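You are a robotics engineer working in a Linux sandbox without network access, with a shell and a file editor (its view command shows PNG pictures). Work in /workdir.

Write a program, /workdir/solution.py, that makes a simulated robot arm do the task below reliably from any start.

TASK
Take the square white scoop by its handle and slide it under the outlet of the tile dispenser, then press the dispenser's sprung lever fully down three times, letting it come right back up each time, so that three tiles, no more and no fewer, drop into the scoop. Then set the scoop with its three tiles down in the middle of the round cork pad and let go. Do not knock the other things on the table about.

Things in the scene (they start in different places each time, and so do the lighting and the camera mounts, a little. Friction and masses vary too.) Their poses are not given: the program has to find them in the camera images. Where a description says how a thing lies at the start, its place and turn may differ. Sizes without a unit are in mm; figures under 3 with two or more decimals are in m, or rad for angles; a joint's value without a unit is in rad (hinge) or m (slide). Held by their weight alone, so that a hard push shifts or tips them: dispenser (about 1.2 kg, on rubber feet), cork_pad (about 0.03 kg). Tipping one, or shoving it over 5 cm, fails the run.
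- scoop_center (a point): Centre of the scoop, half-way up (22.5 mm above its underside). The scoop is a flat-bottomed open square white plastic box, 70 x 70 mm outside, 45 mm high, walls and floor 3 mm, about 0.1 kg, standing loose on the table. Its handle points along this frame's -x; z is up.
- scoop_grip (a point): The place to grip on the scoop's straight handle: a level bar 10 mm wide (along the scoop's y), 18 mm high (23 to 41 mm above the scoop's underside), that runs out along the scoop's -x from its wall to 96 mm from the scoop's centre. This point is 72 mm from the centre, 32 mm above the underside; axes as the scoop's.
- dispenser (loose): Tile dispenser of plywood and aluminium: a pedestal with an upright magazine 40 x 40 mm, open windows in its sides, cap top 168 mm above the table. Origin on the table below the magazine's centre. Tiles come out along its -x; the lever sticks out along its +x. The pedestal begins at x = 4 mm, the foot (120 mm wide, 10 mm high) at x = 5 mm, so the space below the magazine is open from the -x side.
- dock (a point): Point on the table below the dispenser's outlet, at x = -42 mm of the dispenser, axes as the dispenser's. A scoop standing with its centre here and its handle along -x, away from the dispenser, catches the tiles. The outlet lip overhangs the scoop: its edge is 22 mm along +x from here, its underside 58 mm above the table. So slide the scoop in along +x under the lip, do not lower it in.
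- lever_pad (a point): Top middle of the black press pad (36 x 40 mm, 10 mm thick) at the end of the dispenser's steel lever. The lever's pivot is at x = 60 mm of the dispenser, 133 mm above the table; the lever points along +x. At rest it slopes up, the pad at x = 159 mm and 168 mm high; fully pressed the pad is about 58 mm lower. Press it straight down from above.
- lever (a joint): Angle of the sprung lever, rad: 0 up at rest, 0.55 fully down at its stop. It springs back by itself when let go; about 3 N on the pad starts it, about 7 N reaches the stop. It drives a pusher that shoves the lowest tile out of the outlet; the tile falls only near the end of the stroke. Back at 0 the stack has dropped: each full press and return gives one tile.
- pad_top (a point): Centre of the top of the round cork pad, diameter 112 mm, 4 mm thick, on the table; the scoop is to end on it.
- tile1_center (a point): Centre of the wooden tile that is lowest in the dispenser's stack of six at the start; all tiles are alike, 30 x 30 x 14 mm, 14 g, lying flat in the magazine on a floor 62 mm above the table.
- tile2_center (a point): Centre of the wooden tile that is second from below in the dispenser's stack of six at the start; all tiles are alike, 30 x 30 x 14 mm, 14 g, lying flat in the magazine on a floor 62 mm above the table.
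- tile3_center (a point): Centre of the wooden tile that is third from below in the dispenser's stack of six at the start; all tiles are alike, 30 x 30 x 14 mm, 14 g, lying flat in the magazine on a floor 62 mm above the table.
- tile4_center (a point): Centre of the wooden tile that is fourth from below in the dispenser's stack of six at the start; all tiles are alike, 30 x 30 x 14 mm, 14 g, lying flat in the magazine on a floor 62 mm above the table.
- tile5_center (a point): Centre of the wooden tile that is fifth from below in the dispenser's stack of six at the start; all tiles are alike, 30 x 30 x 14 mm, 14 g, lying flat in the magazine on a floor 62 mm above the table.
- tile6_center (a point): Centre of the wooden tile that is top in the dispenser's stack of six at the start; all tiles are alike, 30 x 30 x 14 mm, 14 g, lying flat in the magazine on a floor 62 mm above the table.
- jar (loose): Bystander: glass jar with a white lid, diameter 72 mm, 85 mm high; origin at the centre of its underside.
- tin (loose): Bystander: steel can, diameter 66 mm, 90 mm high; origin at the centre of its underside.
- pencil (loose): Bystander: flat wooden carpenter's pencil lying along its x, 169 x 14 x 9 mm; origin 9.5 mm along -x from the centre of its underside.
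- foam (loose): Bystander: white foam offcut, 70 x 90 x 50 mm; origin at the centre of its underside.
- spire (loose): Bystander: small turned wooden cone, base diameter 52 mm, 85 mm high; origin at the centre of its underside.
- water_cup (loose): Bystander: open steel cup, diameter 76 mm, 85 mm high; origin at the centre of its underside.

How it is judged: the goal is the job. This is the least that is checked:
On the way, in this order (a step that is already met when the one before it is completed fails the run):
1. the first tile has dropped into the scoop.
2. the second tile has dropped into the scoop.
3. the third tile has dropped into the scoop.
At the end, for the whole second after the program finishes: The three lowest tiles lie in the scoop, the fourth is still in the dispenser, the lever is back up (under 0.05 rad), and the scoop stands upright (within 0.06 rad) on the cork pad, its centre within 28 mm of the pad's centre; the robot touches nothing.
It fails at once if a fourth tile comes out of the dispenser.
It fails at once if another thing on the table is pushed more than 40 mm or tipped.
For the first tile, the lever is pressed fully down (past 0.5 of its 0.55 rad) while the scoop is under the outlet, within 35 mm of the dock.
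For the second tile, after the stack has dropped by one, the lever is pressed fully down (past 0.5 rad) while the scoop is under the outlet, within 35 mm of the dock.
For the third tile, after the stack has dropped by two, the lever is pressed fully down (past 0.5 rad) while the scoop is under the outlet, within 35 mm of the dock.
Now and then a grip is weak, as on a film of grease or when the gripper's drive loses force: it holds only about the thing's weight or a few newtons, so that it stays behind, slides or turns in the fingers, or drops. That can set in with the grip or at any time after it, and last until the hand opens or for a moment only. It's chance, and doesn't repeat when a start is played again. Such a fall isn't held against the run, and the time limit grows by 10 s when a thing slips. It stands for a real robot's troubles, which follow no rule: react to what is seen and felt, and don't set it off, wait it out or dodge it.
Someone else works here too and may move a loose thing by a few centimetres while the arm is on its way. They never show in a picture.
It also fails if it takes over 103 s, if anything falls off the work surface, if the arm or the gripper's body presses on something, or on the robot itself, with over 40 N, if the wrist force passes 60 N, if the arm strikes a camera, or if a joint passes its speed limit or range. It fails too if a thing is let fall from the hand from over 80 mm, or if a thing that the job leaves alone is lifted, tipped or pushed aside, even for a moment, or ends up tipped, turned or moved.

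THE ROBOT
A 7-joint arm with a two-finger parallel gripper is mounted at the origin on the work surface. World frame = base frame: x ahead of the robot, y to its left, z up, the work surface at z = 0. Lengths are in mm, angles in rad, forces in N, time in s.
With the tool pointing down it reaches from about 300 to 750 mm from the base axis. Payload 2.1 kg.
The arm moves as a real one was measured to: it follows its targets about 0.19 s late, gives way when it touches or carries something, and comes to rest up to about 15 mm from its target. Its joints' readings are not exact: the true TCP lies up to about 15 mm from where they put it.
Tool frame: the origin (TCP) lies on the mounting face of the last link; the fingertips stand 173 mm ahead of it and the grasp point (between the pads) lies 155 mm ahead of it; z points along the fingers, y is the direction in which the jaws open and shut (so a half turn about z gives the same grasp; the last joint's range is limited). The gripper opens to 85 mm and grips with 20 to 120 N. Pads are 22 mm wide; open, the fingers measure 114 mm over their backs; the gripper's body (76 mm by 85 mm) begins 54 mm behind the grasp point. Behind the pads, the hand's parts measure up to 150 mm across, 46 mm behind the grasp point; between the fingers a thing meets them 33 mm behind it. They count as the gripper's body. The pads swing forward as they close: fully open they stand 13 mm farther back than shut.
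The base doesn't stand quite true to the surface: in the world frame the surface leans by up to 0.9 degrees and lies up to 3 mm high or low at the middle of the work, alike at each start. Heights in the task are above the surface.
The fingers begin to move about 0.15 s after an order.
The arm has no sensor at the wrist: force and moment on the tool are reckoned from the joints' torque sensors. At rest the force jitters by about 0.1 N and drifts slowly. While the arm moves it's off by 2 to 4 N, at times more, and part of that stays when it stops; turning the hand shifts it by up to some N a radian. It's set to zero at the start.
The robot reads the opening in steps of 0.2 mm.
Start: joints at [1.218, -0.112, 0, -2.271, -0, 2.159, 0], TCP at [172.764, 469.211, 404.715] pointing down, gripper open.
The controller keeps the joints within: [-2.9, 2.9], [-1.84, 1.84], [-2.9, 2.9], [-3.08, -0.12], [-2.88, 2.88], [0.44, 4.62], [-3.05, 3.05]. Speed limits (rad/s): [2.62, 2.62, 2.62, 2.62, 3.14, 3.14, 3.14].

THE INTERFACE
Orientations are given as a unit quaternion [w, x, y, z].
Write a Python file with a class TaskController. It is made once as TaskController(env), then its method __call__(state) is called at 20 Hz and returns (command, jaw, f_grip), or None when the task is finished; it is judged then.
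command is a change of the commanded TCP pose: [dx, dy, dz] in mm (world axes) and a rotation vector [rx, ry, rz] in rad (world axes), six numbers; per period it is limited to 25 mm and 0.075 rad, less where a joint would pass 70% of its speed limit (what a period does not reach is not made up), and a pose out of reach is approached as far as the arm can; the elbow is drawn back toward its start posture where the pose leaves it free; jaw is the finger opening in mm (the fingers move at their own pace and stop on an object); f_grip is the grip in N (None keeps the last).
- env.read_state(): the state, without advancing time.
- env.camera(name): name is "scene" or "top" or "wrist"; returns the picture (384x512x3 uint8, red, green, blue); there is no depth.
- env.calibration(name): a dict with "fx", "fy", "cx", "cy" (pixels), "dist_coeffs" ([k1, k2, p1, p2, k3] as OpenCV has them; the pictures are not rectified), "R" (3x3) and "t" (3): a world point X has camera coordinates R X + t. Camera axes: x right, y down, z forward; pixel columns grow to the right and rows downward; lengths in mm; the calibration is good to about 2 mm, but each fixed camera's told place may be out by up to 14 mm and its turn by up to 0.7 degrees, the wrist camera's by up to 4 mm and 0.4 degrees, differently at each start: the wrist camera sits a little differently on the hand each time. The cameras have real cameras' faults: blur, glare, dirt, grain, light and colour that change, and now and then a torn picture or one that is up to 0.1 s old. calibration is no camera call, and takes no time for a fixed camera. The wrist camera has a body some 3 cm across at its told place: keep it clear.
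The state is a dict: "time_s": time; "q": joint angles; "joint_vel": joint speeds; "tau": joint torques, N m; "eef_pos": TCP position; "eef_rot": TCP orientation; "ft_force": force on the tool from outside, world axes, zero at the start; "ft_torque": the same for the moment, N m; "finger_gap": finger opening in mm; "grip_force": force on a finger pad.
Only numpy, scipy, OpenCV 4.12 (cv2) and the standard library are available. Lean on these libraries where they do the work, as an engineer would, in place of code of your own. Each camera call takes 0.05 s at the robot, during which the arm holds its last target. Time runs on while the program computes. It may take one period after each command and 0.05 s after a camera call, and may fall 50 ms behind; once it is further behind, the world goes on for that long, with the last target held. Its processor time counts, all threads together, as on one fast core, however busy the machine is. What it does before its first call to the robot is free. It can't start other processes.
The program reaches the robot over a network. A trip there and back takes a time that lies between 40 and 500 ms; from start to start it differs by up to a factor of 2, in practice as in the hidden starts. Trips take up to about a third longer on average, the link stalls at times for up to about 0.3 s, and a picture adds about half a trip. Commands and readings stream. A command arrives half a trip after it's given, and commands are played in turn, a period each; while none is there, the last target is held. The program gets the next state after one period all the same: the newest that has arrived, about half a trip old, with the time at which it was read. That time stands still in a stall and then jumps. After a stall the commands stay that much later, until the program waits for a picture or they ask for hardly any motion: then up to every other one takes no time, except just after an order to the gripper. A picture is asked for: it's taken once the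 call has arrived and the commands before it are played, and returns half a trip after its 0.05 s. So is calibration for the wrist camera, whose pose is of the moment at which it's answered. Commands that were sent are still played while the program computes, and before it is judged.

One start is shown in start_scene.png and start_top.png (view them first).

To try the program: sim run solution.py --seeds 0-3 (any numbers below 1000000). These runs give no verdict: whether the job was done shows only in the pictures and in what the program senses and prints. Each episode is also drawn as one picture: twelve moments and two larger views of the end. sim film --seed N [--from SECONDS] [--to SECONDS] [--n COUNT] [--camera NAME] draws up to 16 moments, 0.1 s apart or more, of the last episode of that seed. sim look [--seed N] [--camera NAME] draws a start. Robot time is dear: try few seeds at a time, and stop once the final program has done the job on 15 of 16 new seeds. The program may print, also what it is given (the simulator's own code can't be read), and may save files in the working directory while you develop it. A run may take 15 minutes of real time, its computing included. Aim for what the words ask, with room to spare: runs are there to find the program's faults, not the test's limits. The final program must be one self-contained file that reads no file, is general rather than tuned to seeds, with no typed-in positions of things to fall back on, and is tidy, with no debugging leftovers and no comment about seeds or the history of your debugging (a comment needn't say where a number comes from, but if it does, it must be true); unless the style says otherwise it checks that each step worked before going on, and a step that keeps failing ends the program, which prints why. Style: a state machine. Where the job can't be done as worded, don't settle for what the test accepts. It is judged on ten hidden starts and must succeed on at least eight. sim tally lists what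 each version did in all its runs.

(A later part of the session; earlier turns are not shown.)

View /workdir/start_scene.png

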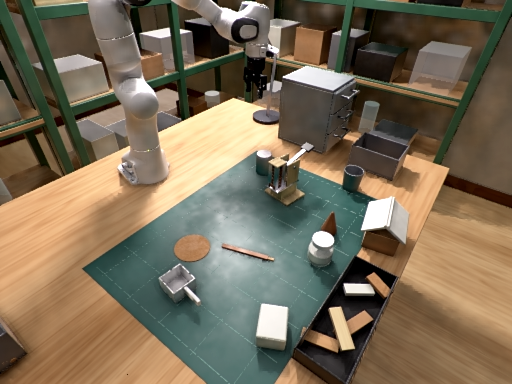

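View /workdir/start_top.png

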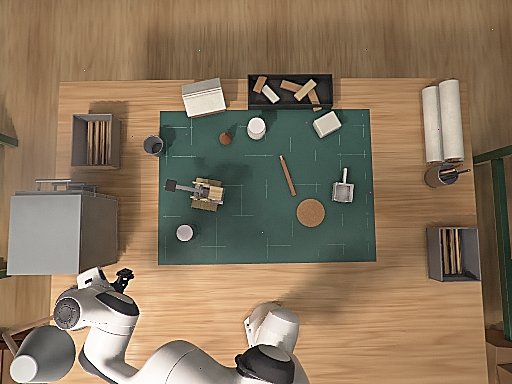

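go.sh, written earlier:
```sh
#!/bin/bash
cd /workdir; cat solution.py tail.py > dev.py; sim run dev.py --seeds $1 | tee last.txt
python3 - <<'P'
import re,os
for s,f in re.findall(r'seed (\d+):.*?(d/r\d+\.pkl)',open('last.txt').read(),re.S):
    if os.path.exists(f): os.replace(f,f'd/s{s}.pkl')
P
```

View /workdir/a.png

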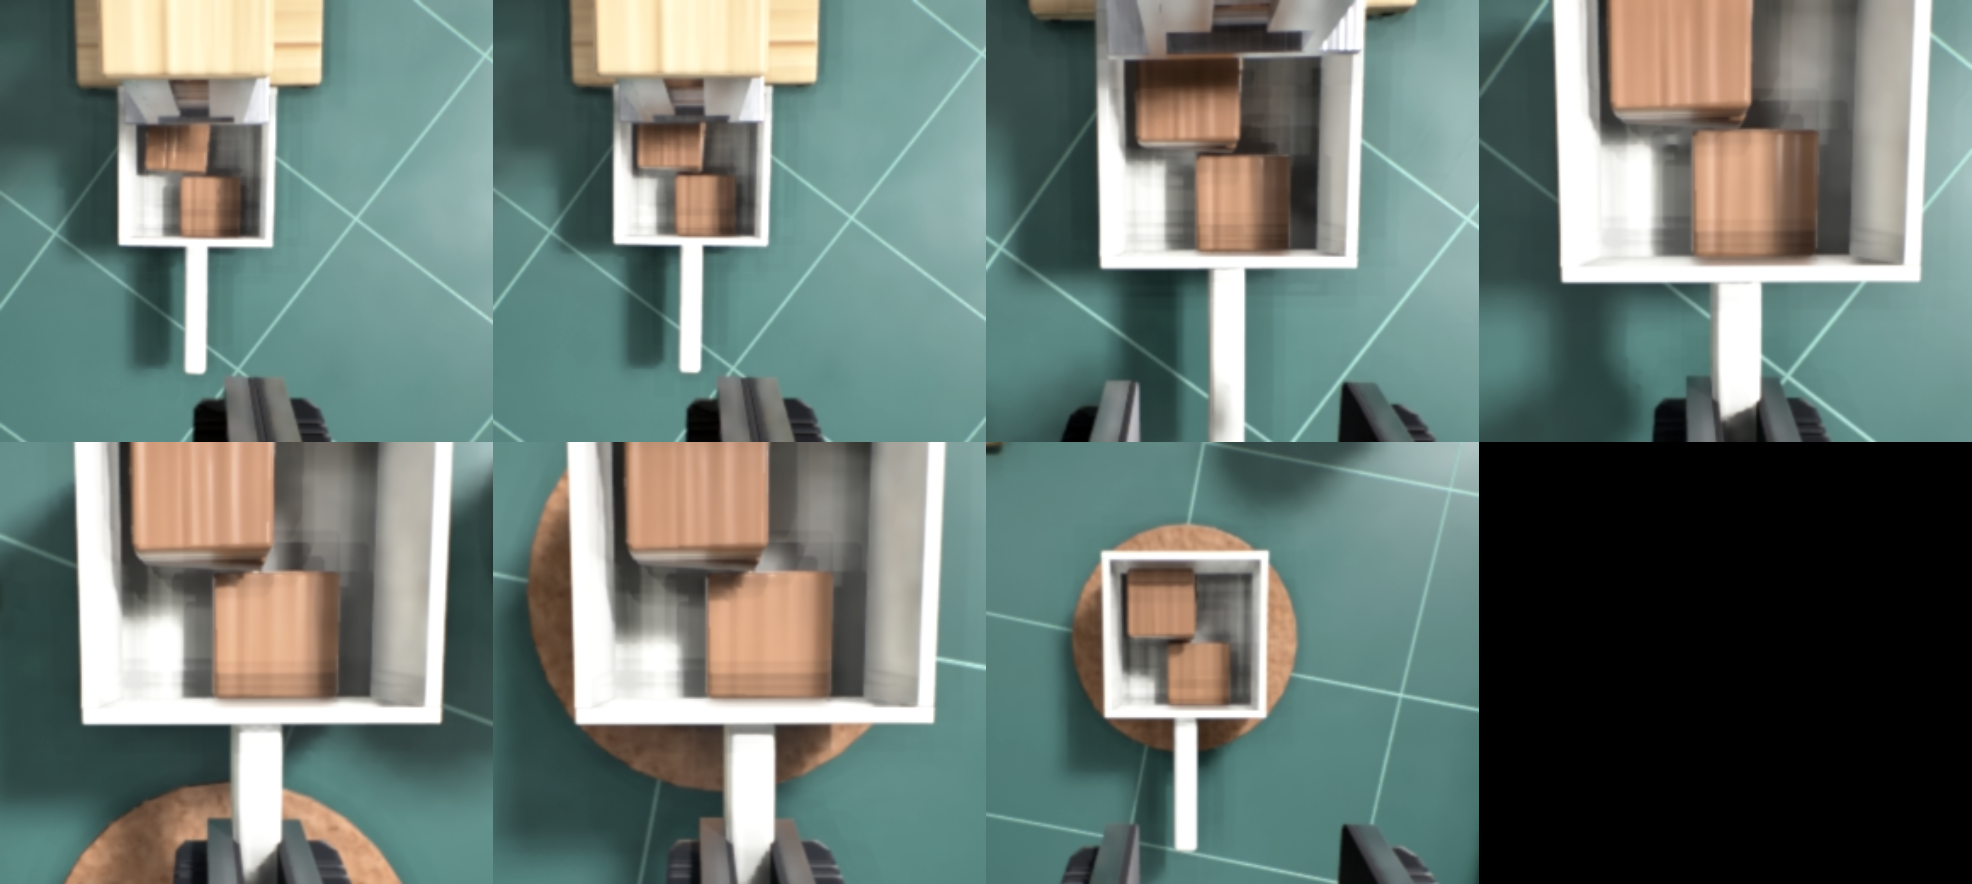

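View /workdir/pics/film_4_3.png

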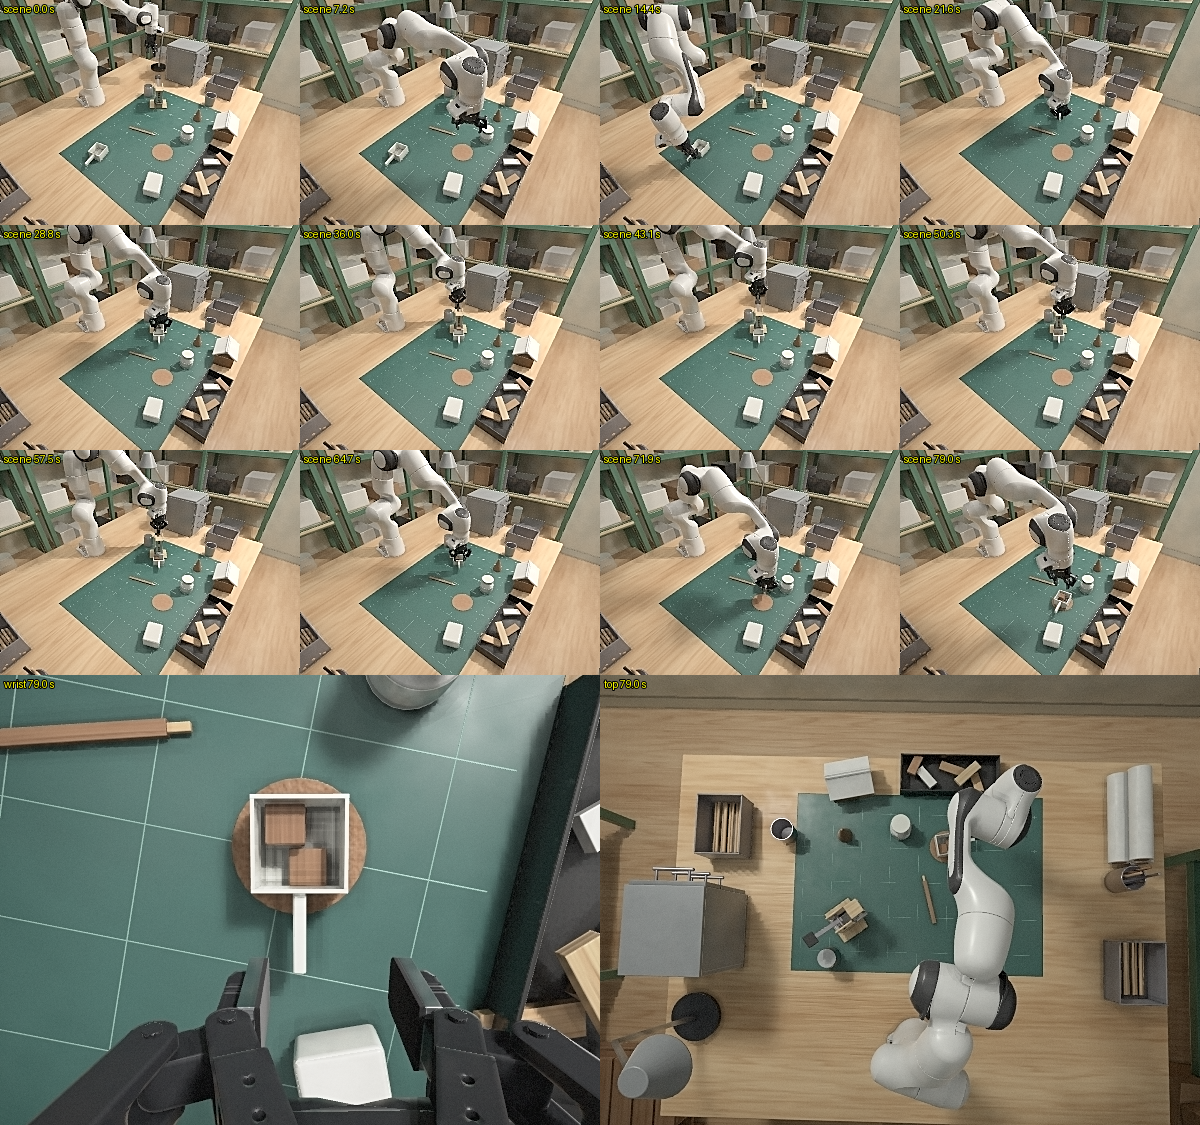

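```bash
cd /workdir; python3 - <<'E'
from ed import *
rep("    red, _, blue = cv2.split(view.sample(","    red, green, _ = cv2.split(view.sample(")
rep("(red - blue) / (red + blue + 10), np.nan)","(red - green) / (red + green + 10), np.nan)")
rep("    return np.count_nonzero((after - before > 0.08) & (after > 0.1)) > 40\n","    return cv2.erode((after - before > 0.04).astype(np.uint8), np.ones((3, 3))).sum() > 50\n")
between("        contents = scoop_contents(view","        if self.tiles == TILES_WANTED:\n            return self.grasp",'''        before, self.contents = self.contents, scoop_contents(view, self.scoop)
        if self.pressed:
            self.count_tile(tile_was_added(before, self.contents))
''')
rep("    def from_dock(self):",'''    def count_tile(self, seen):
        """Book the last press. A tile that lands squarely on another adds no wood to the picture."""
        self.pressed = False
        if seen or (self.stop_felt and self.tiles > 0):
            self.tiles += 1
            self.report(f"  tile {self.tiles}: stop felt {self.stop_felt}, new wood seen {seen}")
        elif self.stop_felt:
            raise Failure("the lever reached its stop but the scoop is still empty")
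        else:
            self.setback("the lever did not reach its stop")

    def from_dock(self):''')
between("        self.contents = None        #","        self.tiles = 0",'''        self.contents = None        # the latest scoop_contents()
        self.pressed = False        # a press has been made whose tile is not yet counted
        self.stop_felt = False      # in the last press
        self.stop_height = np.inf   # the lowest hand height at which the stop has been felt
''')
rep("moved or self.contents is not None else","moved or self.pressed else")
rep("        self.contents, self.stop_felt = self.last_contents, False\n","        self.pressed, self.stop_felt = True, False\n")
between("            self.stop_felt = left < 9","            arm.goal[2] -=",'''            low_enough = left < min(9, self.stop_height - end + 3)
            if low_enough and (force > MAX_PRESS or (force > 4 and stalled and stiffened)):
                self.stop_felt, self.stop_height = True, min(self.stop_height, end + left)
            elif left < -10 or force > MAX_PRESS:
                break
''')
rep("PRESS_X = 155\n","PRESS_X = 155\nMAX_PRESS = 14\n")
rep("JAW_AROUND_HANDLE = 46","JAW_AROUND_HANDLE = 35")
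between("        fit = arm.wrist_view().locate(SCOOP, self.scoop, 12","        blocked = arm.pushed(14)",'''        fit = arm.wrist_view().locate(SCOOP, self.scoop, 42, 0.21, STANDING)
        if not trusted(fit, 0.55, 25):
            self.setback("the scoop is not seen below the hand")
            return self.back_off
        moved = distance(fit.pose, self.scoop) > 9
        self.scoop, self.grip = fit.pose, GRIP
        if moved:
            self.setback("the scoop is not where it was")
            return self.grasp
''')
rep("arm.pushed(14)","arm.pushed(10)")
save()
E
cat > t4.py <<'E'
from show import *
import time
L=pickle.load(open('d/lay.pkl','rb')); out=[]
def px(p): return np.int32(np.c_[(380-p[:,1])*.4,(830-p[:,0])*.4])
def dr(o,m,T,c):
    for p in m:
        q=p.outline(0,5)[0] if isinstance(p,Disc) else p.corners()
        cv2.polylines(o,[cv2.convexHull(px(apply(T,q)))],True,c,1)
for s,l in L.items():
    l={k:pose(25,-25)@T for k,T in l.items()}; o=np.full((240,320,3),255,np.uint8); o[0]=o[:,0]=0
    tall=[(FOAM,l['foam']),(LID,l['first lid']),(LID,l['second lid']),(DISPENSER[:4],l['dispenser'])]; pe=[(PENCIL,l['pencil'])]; pa=[(CORK_PAD,l['pad'])]
    f=lambda T:np.r_[T[:2,3],np.clip(unwound(T@GRIP)[3],mid_heading(*(T@GRIP)[:2,3])-2.93,mid_heading(*(T@GRIP)[:2,3])+2.93)]
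    a,b=f(l['scoop']),f(l['dispenser']@BEFORE_DOCK); txt=str(s)
    for (st,en,fl,ft),c in [((a,b,pe+pa,0),(255,150,100)),((b,np.r_[l['pad'][:2,3],b[2]],pe,1.5),(100,200,100))]:
        t=time.process_time(); p,free=plan_carry(st,en,tall,fl,ft); t=time.process_time()-t; h=crossings(p,pe+pa); d=np.diff(p,axis=0)
        txt+=' %.1fs %d %s'%(np.hypot(norm(d[:,:2],axis=1)/200,d[:,2]/1.2).sum(),len(h),'' if free else 'HOP')
        for q in p[[0,4,8,12,17,21,25,29]]: dr(o,SCOOP,pose(q[0],q[1],0,q[2]),c)
    for m,T in tall: dr(o,m,T,(0,0,255))
    for m,T in pe+pa: dr(o,m,T,(0,0,0))
    cv2.putText(o,txt,(3,235),0,.5,(0,0,0)); out.append(o)
print(t); cv2.imwrite('a.png',np.vstack([np.hstack(out[i:i+6]) for i in range(0,36,6)]))
E
python3 t4.py
```

View /workdir/a.png

```text
0.06482014499999966
```

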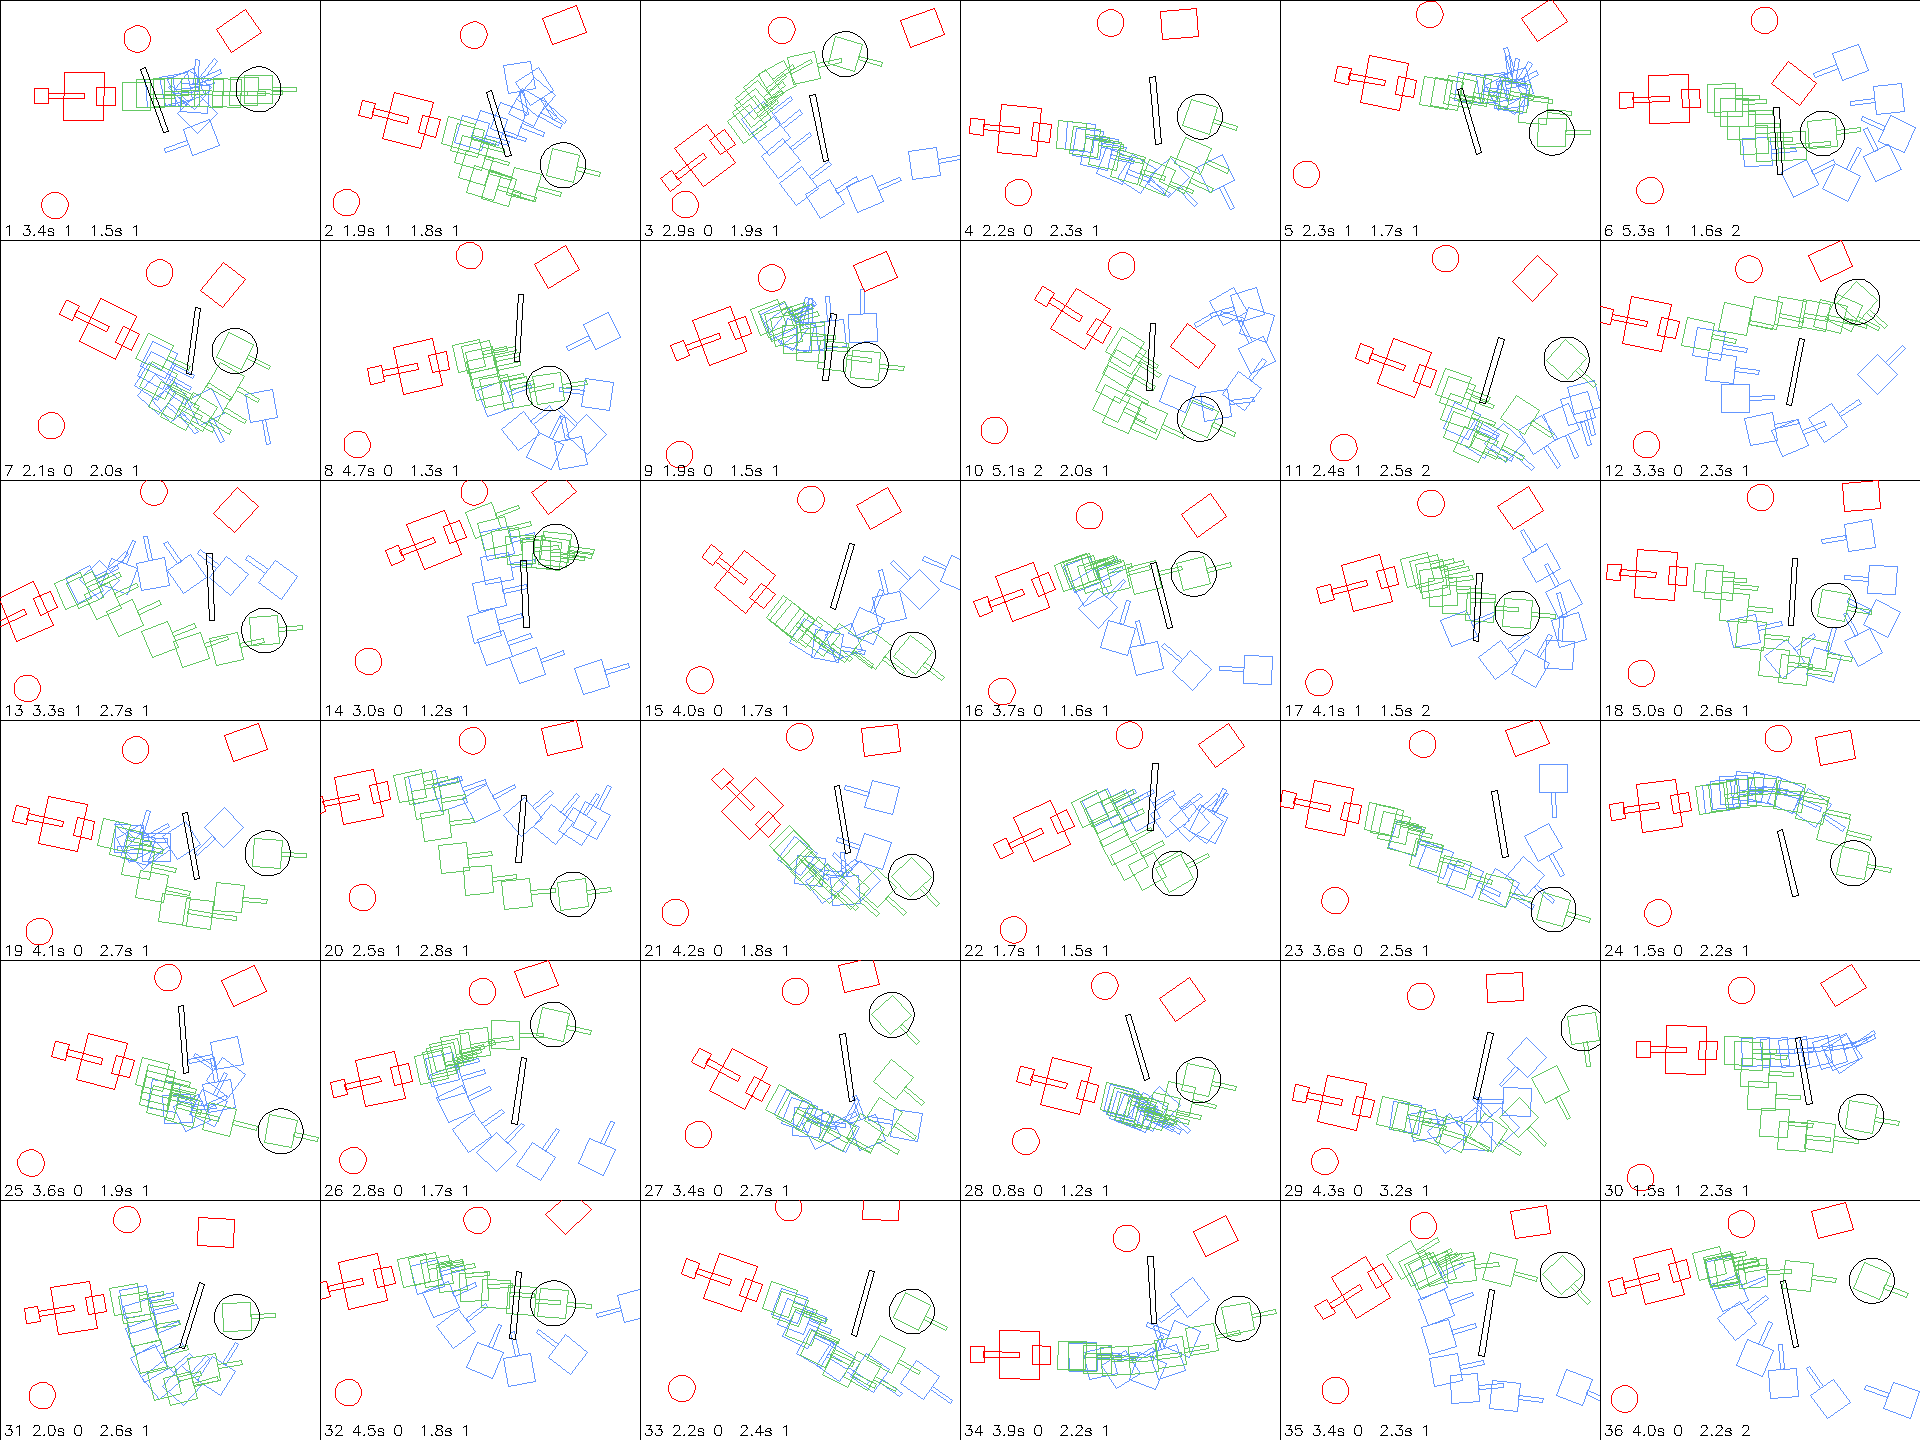

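```bash
cd /workdir; python3 - <<'E'
from ed import *
rep("(-80, 8, 20), (-80, -8, 20)])","(-80, 22, 24), (-80, -22, 24)])")
rep("its handle and the fingers on it.","its handle and the gripper on it.")
rep("def plan_carry(",'''def circles(path):
    """Centres of the FOOTPRINT circles, as complex numbers, along a path of (x, y, heading)."""
    x, y, heading = np.moveaxis(path, 1, 0)[..., None]
    return x + 1j * y + np.exp(1j * heading) * (FOOTPRINT[:, :2] @ (1, 1j))


def plan_docking(dispenser, tall):
    """The scoop's way in, in the dispenser's frame: straight, unless a tall thing is too near."""
    options = []
    for skew in (0, 0.15, -0.15, 0.3, -0.3, 0.45, -0.45):
        nose = 35 * (np.cos(skew) + abs(np.sin(skew)))
        x = min(DOCK_X, -nose)
        docked = pose(x, yaw=skew)
        entry = docked @ pose((LIP_X - 10 - nose - x) / np.cos(skew))
        way = Docking(entry @ pose(-11), entry, docked)
        path = np.array([coords(dispenser @ T)[[0, 1, 3]] for T in way])
        options.append((min((clearance(circles(path), tall) - FOOTPRINT[:, 2]).min(), 16), way))
    return max(options, key=lambda option: option[0])[1]


def plan_carry(''')
between("    def circles(path):\n        x, y","    def cost","")
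rep('''    x, y, heading = path.T[..., None]
    box = x + 1j * y + np.exp(1j * heading) * (FOOTPRINT[:4, :2] @ (1, 1j))
''',"    box = circles(path)[:, :4]\n")
rep("CARRY_SPEED, CARRY_TURN = 200, 1.2\n","CARRY_SPEED, CARRY_TURN = 200, 1.2\n")
rep("\n\n\ndef mid_heading",'\n\nDocking = namedtuple("Docking", "waiting entry docked")\n\n\ndef mid_heading')
rep("DOCK = pose(-42)\n","DOCK_X, LIP_X = -42, -20\n")
rep("BEFORE_DOCK, AT_LIP = pose(-76), pose(-65)\n","")
rep("inv(self.dispenser @ DOCK)","inv(self.dispenser @ self.docking.docked)")
rep("from the dock along and across the dispenser.","from the dock, along and across its way in.")
rep("along + DOCK[0, 3] - AT_LIP[0, 3]","along + distance(self.docking.entry, self.docking.docked)")
rep("            outside = pose(*-(depth + 3) * self.dispenser[:3, 0]) @ self.scoop\n","            inward = (self.dispenser @ self.docking.docked)[:3, 0]\n            outside = pose(*-(depth + 3) * inward) @ self.scoop\n")
rep("self.dispenser @ BEFORE_DOCK","self.dispenser @ self.docking.waiting")
rep("low @ AT_LIP @","low @ self.docking.entry @")
rep("        if not ((yield from arm.shift(low @ DOCK @ self.grip, speed=40","        docked = low @ self.docking.docked @ self.grip\n        if not ((yield from arm.shift(docked, speed=40")
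rep("seen @ DOCK","seen @ self.docking.docked")
rep("    def obstacles(self, **models):","    def obstacles(self, models):")
rep("self.obstacles(foam=FOAM, lid_a=LID, lid_b=LID, spire=SPIRE)","self.obstacles(TALL_THINGS)")
rep("self.obstacles(pencil=PENCIL)",'self.obstacles({"pencil": PENCIL})')
rep("SPIRE = [Disc(24, 5, WOOD)]\n",'SPIRE = [Disc(24, 5, WOOD)]\nTALL_THINGS = {"foam": FOAM, "lid_a": LID, "lid_b": LID, "spire": SPIRE}\n')
rep('''        self.scoop = self.expected("scoop")
''','''        self.scoop = self.expected("scoop")
        self.docking = plan_docking(self.dispenser, self.obstacles(TALL_THINGS))
        print("skew", coords(self.docking.docked)[3])
''')
rep("        self.grip = GRIP   ","        self.docking = None\n        self.grip = GRIP   ")
rep('self.register("scoop", fit.pose)','fit.pose')
between("        offsets = [T[:3, 3]","    def look_from",'''        rough = self.layout[name]
        offsets = [T[:3, 3] - self.layout[seen][:3, 3] for seen, T in self.first_seen.items()]
        weights = [(distance(rough, self.layout[seen]) + 50) ** -2 for seen in self.first_seen]
        return pose(*np.average(offsets, 0, weights)) @ rough

''')
rep('self.expected("dispenser") if','self.layout["dispenser"] if')
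rep('self.dispenser = self.register("dispenser", self.arm.level(fit.pose))','self.dispenser = self.first_seen["dispenser"] = self.arm.level(fit.pose)')
rep('self.pad = self.register("pad", fit.pose)','self.pad = self.first_seen["pad"] = fit.pose')
save()
E
cat > sm.py <<'E'
from show import *
rows=[]
for s in sys.argv[1:]:
    D=pickle.load(open(f'd/s{s}.pkl','rb')); w={}
    for d in D['views']:
        for n,g,a,(T,su,pt) in d['fits']:
            k=d['st']+':'+n[:3]; w[k]=min(w.get(k,(9,0)),(round(float(su),2),pt))
    q=np.array([l[0]['q'] for l in D['log']]); f=D['views'][-1]['fits']
    print(s,{k:v for k,v in w.items() if v[0]<.85},'q4',q[:,3].min().round(2),q[:,3].max().round(2),'q7',abs(q[:,6]).max().round(2),'off %.1f'%distance(f[0][3][0],f[-1][3][0]) if f else '')
    I=[d['im'][:200,170:370,::-1] for d in D['views'] if d['st']=='inspect_dock'][-4:]; I+=[np.zeros((200,200,3),np.uint8)]*(4-len(I))
    pl=[d for d in D['views'] if d['st']=='place'] or D['views'][-1:]
    dk=[d for d in D['views'] if d['st']=='inspect_dock'] or D['views'][-1:]
    tops=[d['im'][80:280,135:400,::-1] for d in D['views'] if d['gap'] is None]
    import glob,os
    fl=cv2.imread(max(glob.glob(f'pics/film_*_{s}.png'),key=os.path.getmtime))[675:,600:]; fl=cv2.resize(fl,(512,384))[80:280,135:400]
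    r=np.hstack([tops[0],fl,cv2.resize(dk[0]['im'][...,::-1],(266,200))]+I[1:]+[cv2.resize(pl[-1]['im'][:260,150:410,::-1],(200,200)),D['views'][-1]['im'][30:230,150:350,::-1]]).copy(); cv2.putText(r,s,(3,195),0,.7,(0,0,255),2); rows.append(r)
cv2.imwrite('b.png',np.vstack(rows))
E
./go.sh 6,9,14,35; python3 sm.py 6 9 14 35
```

View /workdir/b.png

```text
seed 6: ran (82.2 s, 1.26 s of it while the program computed)
  peaks (forces smoothed over 0.04 s; joint_speed as a share of its limit): {'wrist_N': 11.38, 'joint_speed': 0.42}
  printed:
    d/r216478110.pkl
    skew 0.0
    top 0.5926473 [ 0.57  0.16 -0.   -0.   -0.    0.  ]
    press True -5.1 9.2 -27.4
     42.1 s    tile 1: stop felt True, new wood seen True
    press True -4.3 9.5 -29.0
     52.9 s    tile 2: stop felt True, new wood seen True
    press True -5.0 6.5 -26.7
     64.0 s    tile 3: stop felt True, new wood seen True
     80.8 s  done: the scoop stands on the pad with 3 tiles
seed 9: ran (78.0 s, 1.23 s of it while the program computed)
  peaks (forces smoothed over 0.04 s; joint_speed as a share of its limit): {'wrist_N': 14.8, 'joint_speed': 0.34}; upsets: ['scoop was moved 22 mm at 8.2 s']
  printed:
    d/r216478179.pkl
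    skew 0.0
     12.4 s    the fingers met something on the way to the handle
    top 0.6521729 [ 0.08  0.1  -0.    0.   -0.    0.  ]
    press True -2.8 7.8 -23.6
     39.6 s    tile 1: stop felt True, new wood seen True
    press True -2.1 12.2 -21.0
     49.2 s    tile 2: stop felt True, new wood seen True
    press True -1.3 9.9 -20.9
     59.7 s    tile 3: stop felt True, new wood seen True
     76.6 s  done: the scoop stands on the pad with 3 tiles
seed 14: ran (85.54 s, 1.18 s of it while the program computed)
  peaks (forces smoothed over 0.04 s; joint_speed as a share of its limit): {'wrist_N': 10.88, 'joint_speed': 0.46}
  printed:
    d/r216478250.pkl
    skew -0.3
     17.7 s    the grip on the scoop gave way
    top 0.40024042 [ 0.94  0.88 -0.   -0.   -0.    0.02]
    press True -2.5 8.1 -22.6
     46.6 s    tile 1: stop felt True, new wood seen True
    press True -1.9 10.2 -24.3
     56.2 s    tile 2: stop felt True, new wood seen True
    press True -1.7 8.8 -20.8
     67.0 s    tile 3: stop felt True, new wood seen True
     84.1 s  done: the scoop stands on the pad with 3 tiles
seed 35: ran (88.1 s, 1.18 s of it while the program computed)
  peaks (forces smoothed over 0.04 s; joint_speed as a share of its limit): {'wrist_N': 10.8, 'joint_speed': 0.54}; upsets: ['scoop was moved 22 mm at 9.3 s']
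  printed:
    d/r216477449.pkl
    skew -0.45
     17.3 s    the grip on the scoop gave way
    top 0.63143575 [-0.41 -0.21  0.   -0.    0.    0.  ]
    press True 0.4 8.5 -19.7
     49.6 s    tile 1: stop felt True, new wood seen True
    press True 0.7 9.5 -18.6
     59.1 s    tile 2: stop felt True, new wood seen True
    press True 0.6 6.7 -18.8
     69.7 s    tile 3: stop felt True, new wood seen True
     86.6 s  done: the scoop stands on the pad with 3 tiles
seed 6 drawn, picture: /workdir/pics/film_8_6.png
seed 9 drawn, picture: /workdir/pics/film_8_9.png
seed 14 drawn, picture: /workdir/pics/film_8_14.png
seed 35 drawn, picture: /workdir/pics/film_8_35.png
4 run
6 {'place:COR': (0.82, 42)} q4 -2.53 -1.81 q7 2.0 off 0.2
9 {} q4 -2.62 -1.18 q7 1.56 off 1.0
14 {'grasp:SCO': (0.7, 93), 'carry:SCO': (0.55, 35)} q4 -2.27 -1.17 q7 1.38 off 2.5
35 {'grasp:SCO': (0.77, 102), 'lift:SCO': (0.52, 36)} q4 -2.78 -0.9 q7 1.41 off 1.5
```

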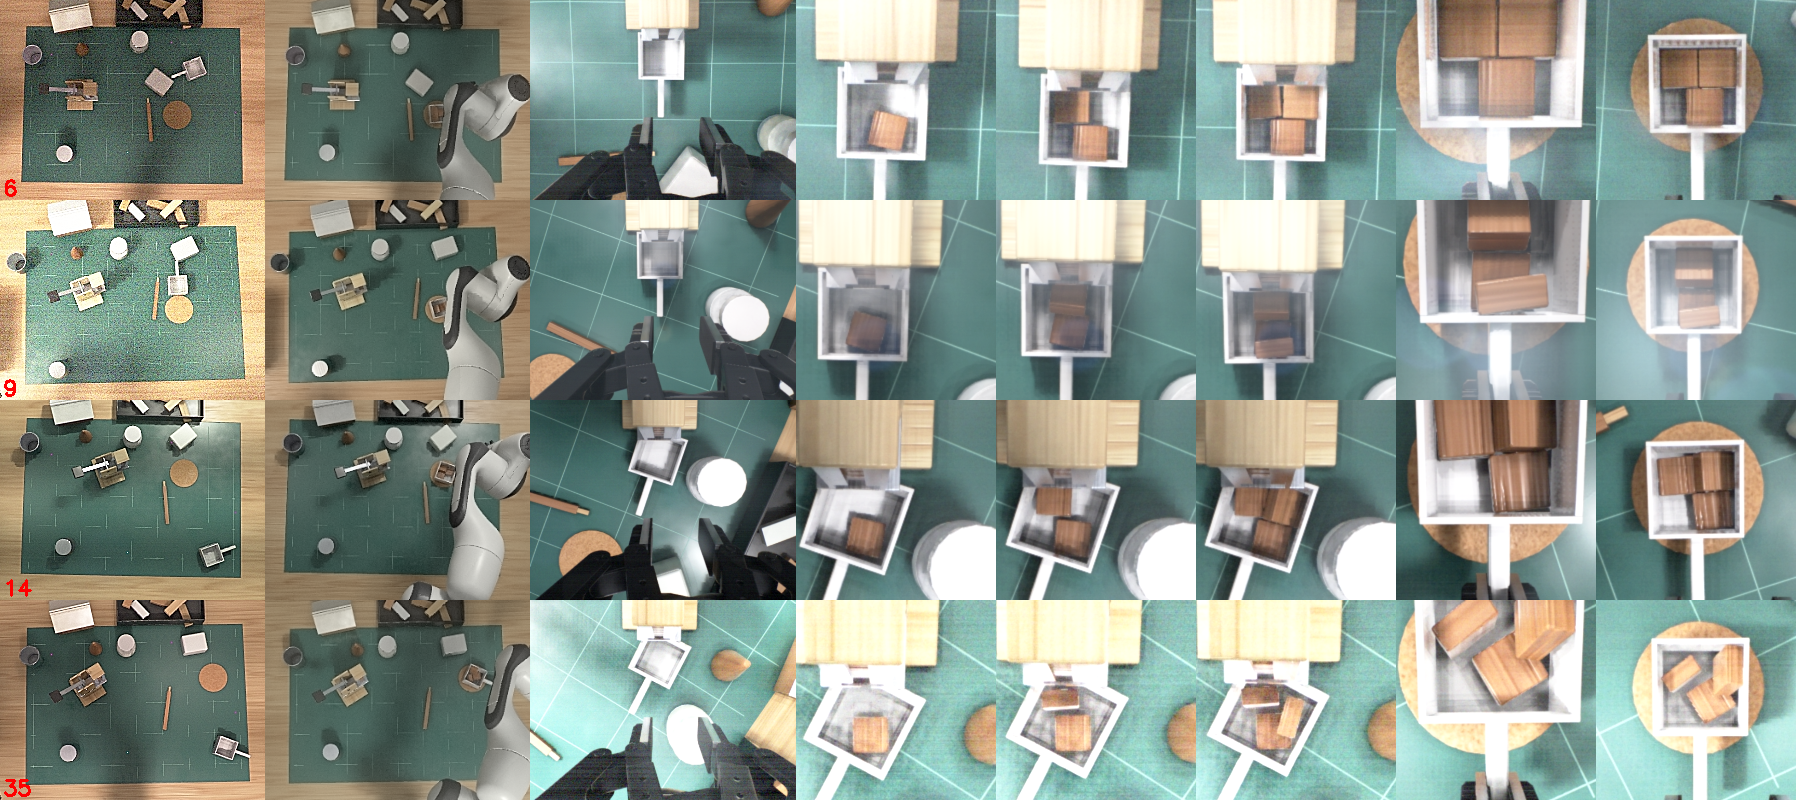

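```bash
cd /workdir; python3 show.py 9 8 20 | cut -c1-330; cp a.png c1.png; python3 tr.py 9 10.3 13 3; python3 show.py 14 10 23| cut -c1-400; cp a.png c2.png; python3 tr.py 14 13 20 5;  python3 show.py 35 12 24| cut -c1-400;python3 tr.py 35 14.5 20 5; python3 -c "
import cv2,numpy as np
cv2.imwrite('a.png',np.vstack([cv2.imread(f) for f in ('c1.png','c2.png','a.png')]))"
```

View /workdir/a.png

```text
0.1 survey | 0.1 find_dispenser | 4.5 find_pad | 7.5 find_scoop | 9.4 grasp | 12.4   the fingers met something on the way to the handle | 12.4 back_off | 12.9 find_scoop | 14.2 grasp | 17.9 lift | 19.6 carry | 22.2 dock | 27.6 release | 28.0 back_off | 28.6 inspect_dock | 29.9 sight_lever | 31.8 press | 37.3 inspect_dock | 39.6 
9.4 find_scoop SCOOP [ 619.  -166.7   13.1] [-3.116 -0.    -0.001] 0.94 125
11.6 grasp SCOOP [ 619.9 -166.9   12.2] [-3.119 -0.001 -0.002] 0.94 102
14.2 find_scoop SCOOP [ 620.1 -166.6   15.6] [-3.121 -0.001 -0.002] 0.98 130
16.1 grasp SCOOP [ 619.8 -166.8   12.4] [-3.117 -0.001 -0.003] 0.95 102
19.6 lift SCOOP [ 623.2 -165.6   28.2] [-3.121  0.01  -0.002] 0.93 62 grip [-71.876   1.496  42.346  -0.     -0.011   0.001]
10.38 grasp [-310.4   16.3   93.6] [-305.8   26.6   88.7] b [ 1.8 -3.7  6.8] F [-3.3 -3.3 -2.7] 35.0 0
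10.54 grasp [-310.4   16.3   93.6] [-307.8   22.6   92.7] b [ 3.6 -3.9  7.6] F [-3.8 -2.6 -2.1] 35.0 0
10.70 grasp [-310.4   16.3   93.6] [-309.5   19.6   96.4] b [ 4.7 -3.8  7.3] F [-3.9 -2.6 -2.1] 35.0 0
10.85 grasp [-310.4   16.3   93.6] [-310.1   18.4   97.9] b [ 5.3 -3.7  6.3] F [-4.1 -2.7 -1.8] 35.0 0
10.99 grasp [-310.4   16.3   93.6] [-310.2   17.7   98.6] b [ 5.8 -3.6  5. ] F [-4.  -2.4 -1.8] 35.0 0
11.15 grasp [-310.4   16.3   93.6] [-310.1   17.3   98.7] b [ 6.1 -3.6  3.6] F [-4.3 -2.8 -1.9] 35.0 0
11.29 grasp [-310.4   16.3   93.6] [-310.    16.9   97.8] b [ 6.3 -3.6  2.3] F [-4.3 -3.1 -1. ] 35.0 0
11.66 grasp [-310.4   16.2   87.6] [-310.1   16.2   94.2] b [ 6.4 -3.6  2.1] F [-3.9 -3.6 -1. ] 35.0 0
11.79 grasp [-310.6   16.    75.6] [-310.2   16.1   93.7] b [ 6.3 -3.7  2. ] F [-4.1 -3.5 -1.1] 35.0 0
11.97 grasp [-310.8   15.9   63.6] [-310.1   16.2   90.9] b [ 6.4 -3.7  2. ] F [-3.7 -4.6 -0.9] 35.0 0
12.10 grasp [-311.    15.7   51.6] [-310.3   16.    83.1] b [ 6.3 -3.8  2. ] F [-4.  -4.5 -0.9] 35.0 0
12.27 grasp [-311.1   15.6   44.9] [-310.7   15.3   74.2] b [ 6.3 -3.9  2. ] F [-3.8 -2.2  6.4] 35.0 3
12.42 back_off [-311.1   15.6   52.1] [-311.    14.8   74.1] b [ 5.9 -3.9  2. ] F [-4.7 -1.8  9.4] 35.0 5
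12.56 back_off [-311.1   15.6   79.6] [-311.    14.8   73.8] b [ 5.6 -3.9  1.8] F [-5.1 -1.7 13.4] 35.0 7
12.71 back_off [-311.1   15.6  107.1] [-311.1   14.5   74.1] b [ 5.4 -4.1  1.4] F [-4.8 -1.8 10.4] 35.0 6
12.87 back_off [-311.1   15.6  114.6] [-311.9   13.4   75.5] b [ 4.9 -4.1  1.4] F [-3.4 -3.6 -1.5] 35.0 0
13.00 find_scoop [-308.    17.   130.5] [-313.9   10.8   81.6] b [ 3.7 -3.9  1.4] F [-3.5 -4.  -2.8] 35.0 0
0.1 survey | 0.1 find_dispenser | 4.7 find_pad | 7.6 find_scoop | 9.9 grasp | 13.4 lift | 15.2 carry | 17.7   the grip on the scoop gave way | 17.7 put_back | 18.8 release | 19.2 back_off | 19.7 find_scoop | 21.2 grasp | 25.9 lift | 27.9 carry | 30.1 dock | 33.6 release | 34.0 back_off | 34.5 inspect_dock | 36.6 sight_lever | 38.5 press | 44.3 inspect_dock | 46.6   tile 1: stop felt True, new wood
11.6 grasp SCOOP [ 315.2 -315.7   10.5] [ 1.944 -0.001 -0.001] 0.96 101
15.2 lift SCOOP [ 319.1 -316.    27.3] [ 1.949  0.001 -0.013] 1.00 65 grip [-71.774   1.248  41.964  -0.005  -0.007   0.002]
17.4 carry SCOOP [ 515.6 -212.7   16.3] [1.648 0.13  0.006] 0.89 64 grip [-72.377   0.584  44.542  -0.     -0.143   0.001]
17.7 carry SCOOP [ 518.6 -203.    35.1] [ 1.606 -0.109  0.009] 0.55 35 grip [-71.354   1.139  42.809   0.04    0.096   0.003]
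21.2 find_scoop SCOOP [ 513.7 -203.7   13.6] [ 1.635 -0.    -0.001] 0.98 123
13.07 grasp [-281.9  452.    41.8] [-282.3  452.    43.4] b [ 6.2 -4.6  3.3] F [-0.5  4.2 -0. ] 35.0 0
13.32 grasp [-281.9  452.    41.8] [-282.9  451.5   43.5] b [ 6.2 -4.6  3.3] F [-0.9  4.2  0.1] 12.9 0
13.57 lift [-281.9  452.    52.3] [-283.6  451.    44. ] b [ 5.5 -4.1  2.9] F [-1.5  4.3  0.9] 7.5 99
13.82 lift [-281.9  452.    63.6] [-284.7  450.4   44.8] b [ 4.7 -3.5  2.9] F [-1.2  4.4 -1.9] 7.5 98
14.07 lift [-281.9  452.    63.8] [-288.7  448.6   53.1] b [ 2.7 -1.7  2.9] F [ 0.5  3.6 -2.5] 7.5 98
14.32 lift [-281.9  452.    63.8] [-289.4  448.    61.1] b [-0.1  0.8  2.9] F [ 0.6  3.7 -2.7] 7.5 98
14.56 lift [-281.9  452.    63.8] [-287.6  448.5   61.2] b [-2.8  2.9  3.4] F [ 0.7  3.2 -3.5] 7.5 98
14.82 lift [-281.9  452.    63.8] [-285.4  449.2   60.9] b [-4.8  4.2  4.7] F [ 0.9  2.3 -2.8] 7.5 98
15.39 carry [-287.9  440.2   63.6] [-282.5  450.1   62.6] b [-5.6  4.3  5.5] F [ 1.   1.4 -2.4] 7.5 98
15.65 carry [-295.   398.    63.5] [-281.6  447.9   62.7] b [-5.7  3.8  6. ] F [-0.2  0.5 -2.2] 7.5 98
15.90 carry [-287.   350.6   63.5] [-284.   425.    68.3] b [-5.6  1.2  5.2] F [-2.7  3.2 -2.2] 7.5 98
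16.15 carry [-271.8  304.3   63.5] [-283.8  381.1   70.4] b [-4.4 -1.9  2.2] F [-0.2  1.8 -0.8] 7.5 99
16.40 carry [-254.   260.6   63.5] [-273.9  335.2   66.9] b [-2.3 -5.1 -0. ] F [ 0.7  0.2 -2.9] 7.5 99
16.65 carry [-246.   242.2   63.5] [-260.   290.3   63.8] b [-0.6 -7.6 -0.7] F [ 1.2  3.1 -2.9] 7.5 98
16.89 carry [-246.   242.2   63.5] [-248.3  256.1   62.2] b [ 0.7 -9.1 -0.4] F [ 0.5  0.7 -0.6] 7.5 96
17.15 carry [-246.   242.2   63.5] [-248.7  248.    61.8] b [ 1.1 -9.6  0.4] F [ 0.6  1.8 -0.1] 9.2 29
17.88 put_back [-246.   242.2   57.4] [-249.8  247.3   62.3] b [ 1.1 -9.6  0.4] F [ 0.2  2.3 -0.1] 9.2 29
18.13 put_back [-246.   242.2   48.7] [-249.5  248.1   60.7] b [ 1.1 -9.6  0.4] F [1.2 1.9 0.3] 9.2 29
18.38 put_back [-246.   242.2   40.6] [-249.6  250.    52.5] b [ 1.1 -9.6  0.4] F [ 1.2  1.6 -0.5] 9.2 28
18.62 put_back [-246.   242.2   39.5] [-250.3  250.2   45.3] b [ 1.1 -9.6  0.4] F [1.9 1.2 0.8] 9.2 29
18.88 release [-246.   242.2   39.5] [-250.7  250.1   41.3] b [ 1.1 -9.6  0.4] F [1.5 0.8 1.3] 9.2 30
19.12 release [-246.   242.2   39.5] [-250.8  250.    40.8] b [ 1.1 -9.6  0.4] F [1.5 1.4 0.2] 14.0 0
19.38 back_off [-246.   242.2   74.5] [-249.9  250.6   38.8] b [ 1.1 -9.6  0.4] F [1.6 2.  0.4] 35.0 0
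19.62 back_off [-246.   242.2  109.5] [-254.   247.6   43.8] b [ 1.1 -9.6  0.4] F [-0.2  2.6 -2.7] 35.0 0
19.88 find_scoop [-243.6  236.7  135. ] [-258.7  242.7   86.2] b [ 0.1 -7.1  0.4] F [ 0.4  1.5 -1.9] 35.0 0
0.1 survey | 0.1 find_dispenser | 4.4 find_pad | 8.3 find_scoop | 11.0 grasp | 14.7 lift | 17.3   the grip on the scoop gave way | 17.3 put_back | 18.6 release | 19.0 back_off | 19.6 find_scoop | 20.9 grasp | 26.0 lift | 28.0 carry | 32.5 dock | 37.1 release | 37.5 back_off | 38.0 inspect_dock | 40.0 sight_lever | 42.0 press | 47.5 inspect_dock | 49.6   tile 1: stop felt True, new wood seen True |
12.8 grasp SCOOP [ 356.2 -365.3    9.1] [ 1.211 -0.    -0.001] 0.88 94
17.1 lift SCOOP [ 360.7 -362.5   25.4] [ 1.213 -0.051  0.   ] 0.60 40 grip [-72.579   5.163  47.8     0.008   0.045   0.006]
17.3 lift SCOOP [ 359.1 -357.1   22.8] [ 1.197 -0.146  0.01 ] 0.52 36 grip [-71.413   1.948  58.258   0.021   0.141   0.   ]
20.9 find_scoop SCOOP [ 347.6 -356.6   12.2] [ 1.215  0.    -0.   ] 0.98 124
23.3 grasp SCOOP [ 347.2 -356.8    9. ] [ 1.223 -0.    -0.001] 0.89 93
14.93 lift [-329.3  555.4   55.2] [-331.7  553.8   47.4] b [ 5. -6.  3.] F [ 0.   3.7 -0.3] 9.9 4
15.16 lift [-329.3  555.4   66.5] [-331.7  553.8   47.4] b [ 3.8 -5.5  3.1] F [ 0.1  3.6 -0.6] 9.9 3
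15.43 lift [-329.3  555.4   66.7] [-333.7  553.5   49.3] b [ 2.4 -4.7  3.1] F [-0.1  3.7 -1.2] 9.9 3
15.68 lift [-329.3  555.4   66.7] [-337.8  553.1   60.1] b [-0.1 -2.4  3.1] F [-0.7  4.1 -1.4] 9.9 3
15.93 lift [-329.3  555.4   66.7] [-338.6  552.9   65.7] b [-3.2  0.5  3.3] F [-1.1  3.8 -1.4] 9.8 3
16.18 lift [-329.3  555.4   66.7] [-337.9  553.    65.6] b [-6.3  3.4  3.8] F [-0.9  3.4 -0.8] 9.8 4
16.43 lift [-329.3  555.4   66.7] [-335.6  553.2   65.5] b [-8.9  5.6  4.3] F [-0.7  3.2 -1.1] 9.8 4
17.38 put_back [-329.3  555.4   65.4] [-326.2  555.7   66.8] b [-10.1   6.5   4.7] F [ 1.3  3.2 -1.2] 9.8 3
17.62 put_back [-329.3  555.4   57.1] [-326.1  555.7   66.7] b [-10.1   6.5   4.7] F [ 1.4  3.  -0.8] 9.8 4
17.88 put_back [-329.3  555.4   48.3] [-322.7  555.9   64.5] b [-10.1   6.5   4.7] F [0.8 4.1 0.7] 9.8 6
18.13 put_back [-329.3  555.4   39.6] [-318.6  556.3   59.2] b [-10.1   6.5   4.7] F [0.3 4.9 2.2] 10.1 3
18.36 put_back [-329.3  555.4   36.8] [-318.2  556.5   51.5] b [-10.1   6.5   4.7] F [0.1 4.5 2.3] 10.5 3
18.63 release [-329.3  555.4   36.8] [-317.3  556.6   42.4] b [-10.1   6.5   4.7] F [0.4 4.  3. ] 10.5 3
18.88 release [-329.3  555.4   36.8] [-317.1  556.6   41. ] b [-10.1   6.5   4.7] F [0.4 3.9 3.3] 9.9 4
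19.13 back_off [-329.3  555.4   51.8] [-317.1  556.7   41. ] b [-10.1   6.5   4.7] F [0.5 4.  3. ] 35.0 0
19.38 back_off [-329.3  555.4   99.3] [-317.2  556.8   41.3] b [-10.1   6.5   4.7] F [0.5 4.  2. ] 35.0 0
19.63 find_scoop [-329.6  553.7  114.8] [-321.1  556.    67.5] b [-9.1  5.3  4.7] F [-0.9  3.6 -0.5] 35.0 0
19.88 find_scoop [-331.5  543.8  162.7] [-323.6  555.2  109.3] b [-7.5  2.9  4.7] F [-0.3  4.9  0.7] 35.0 0
```

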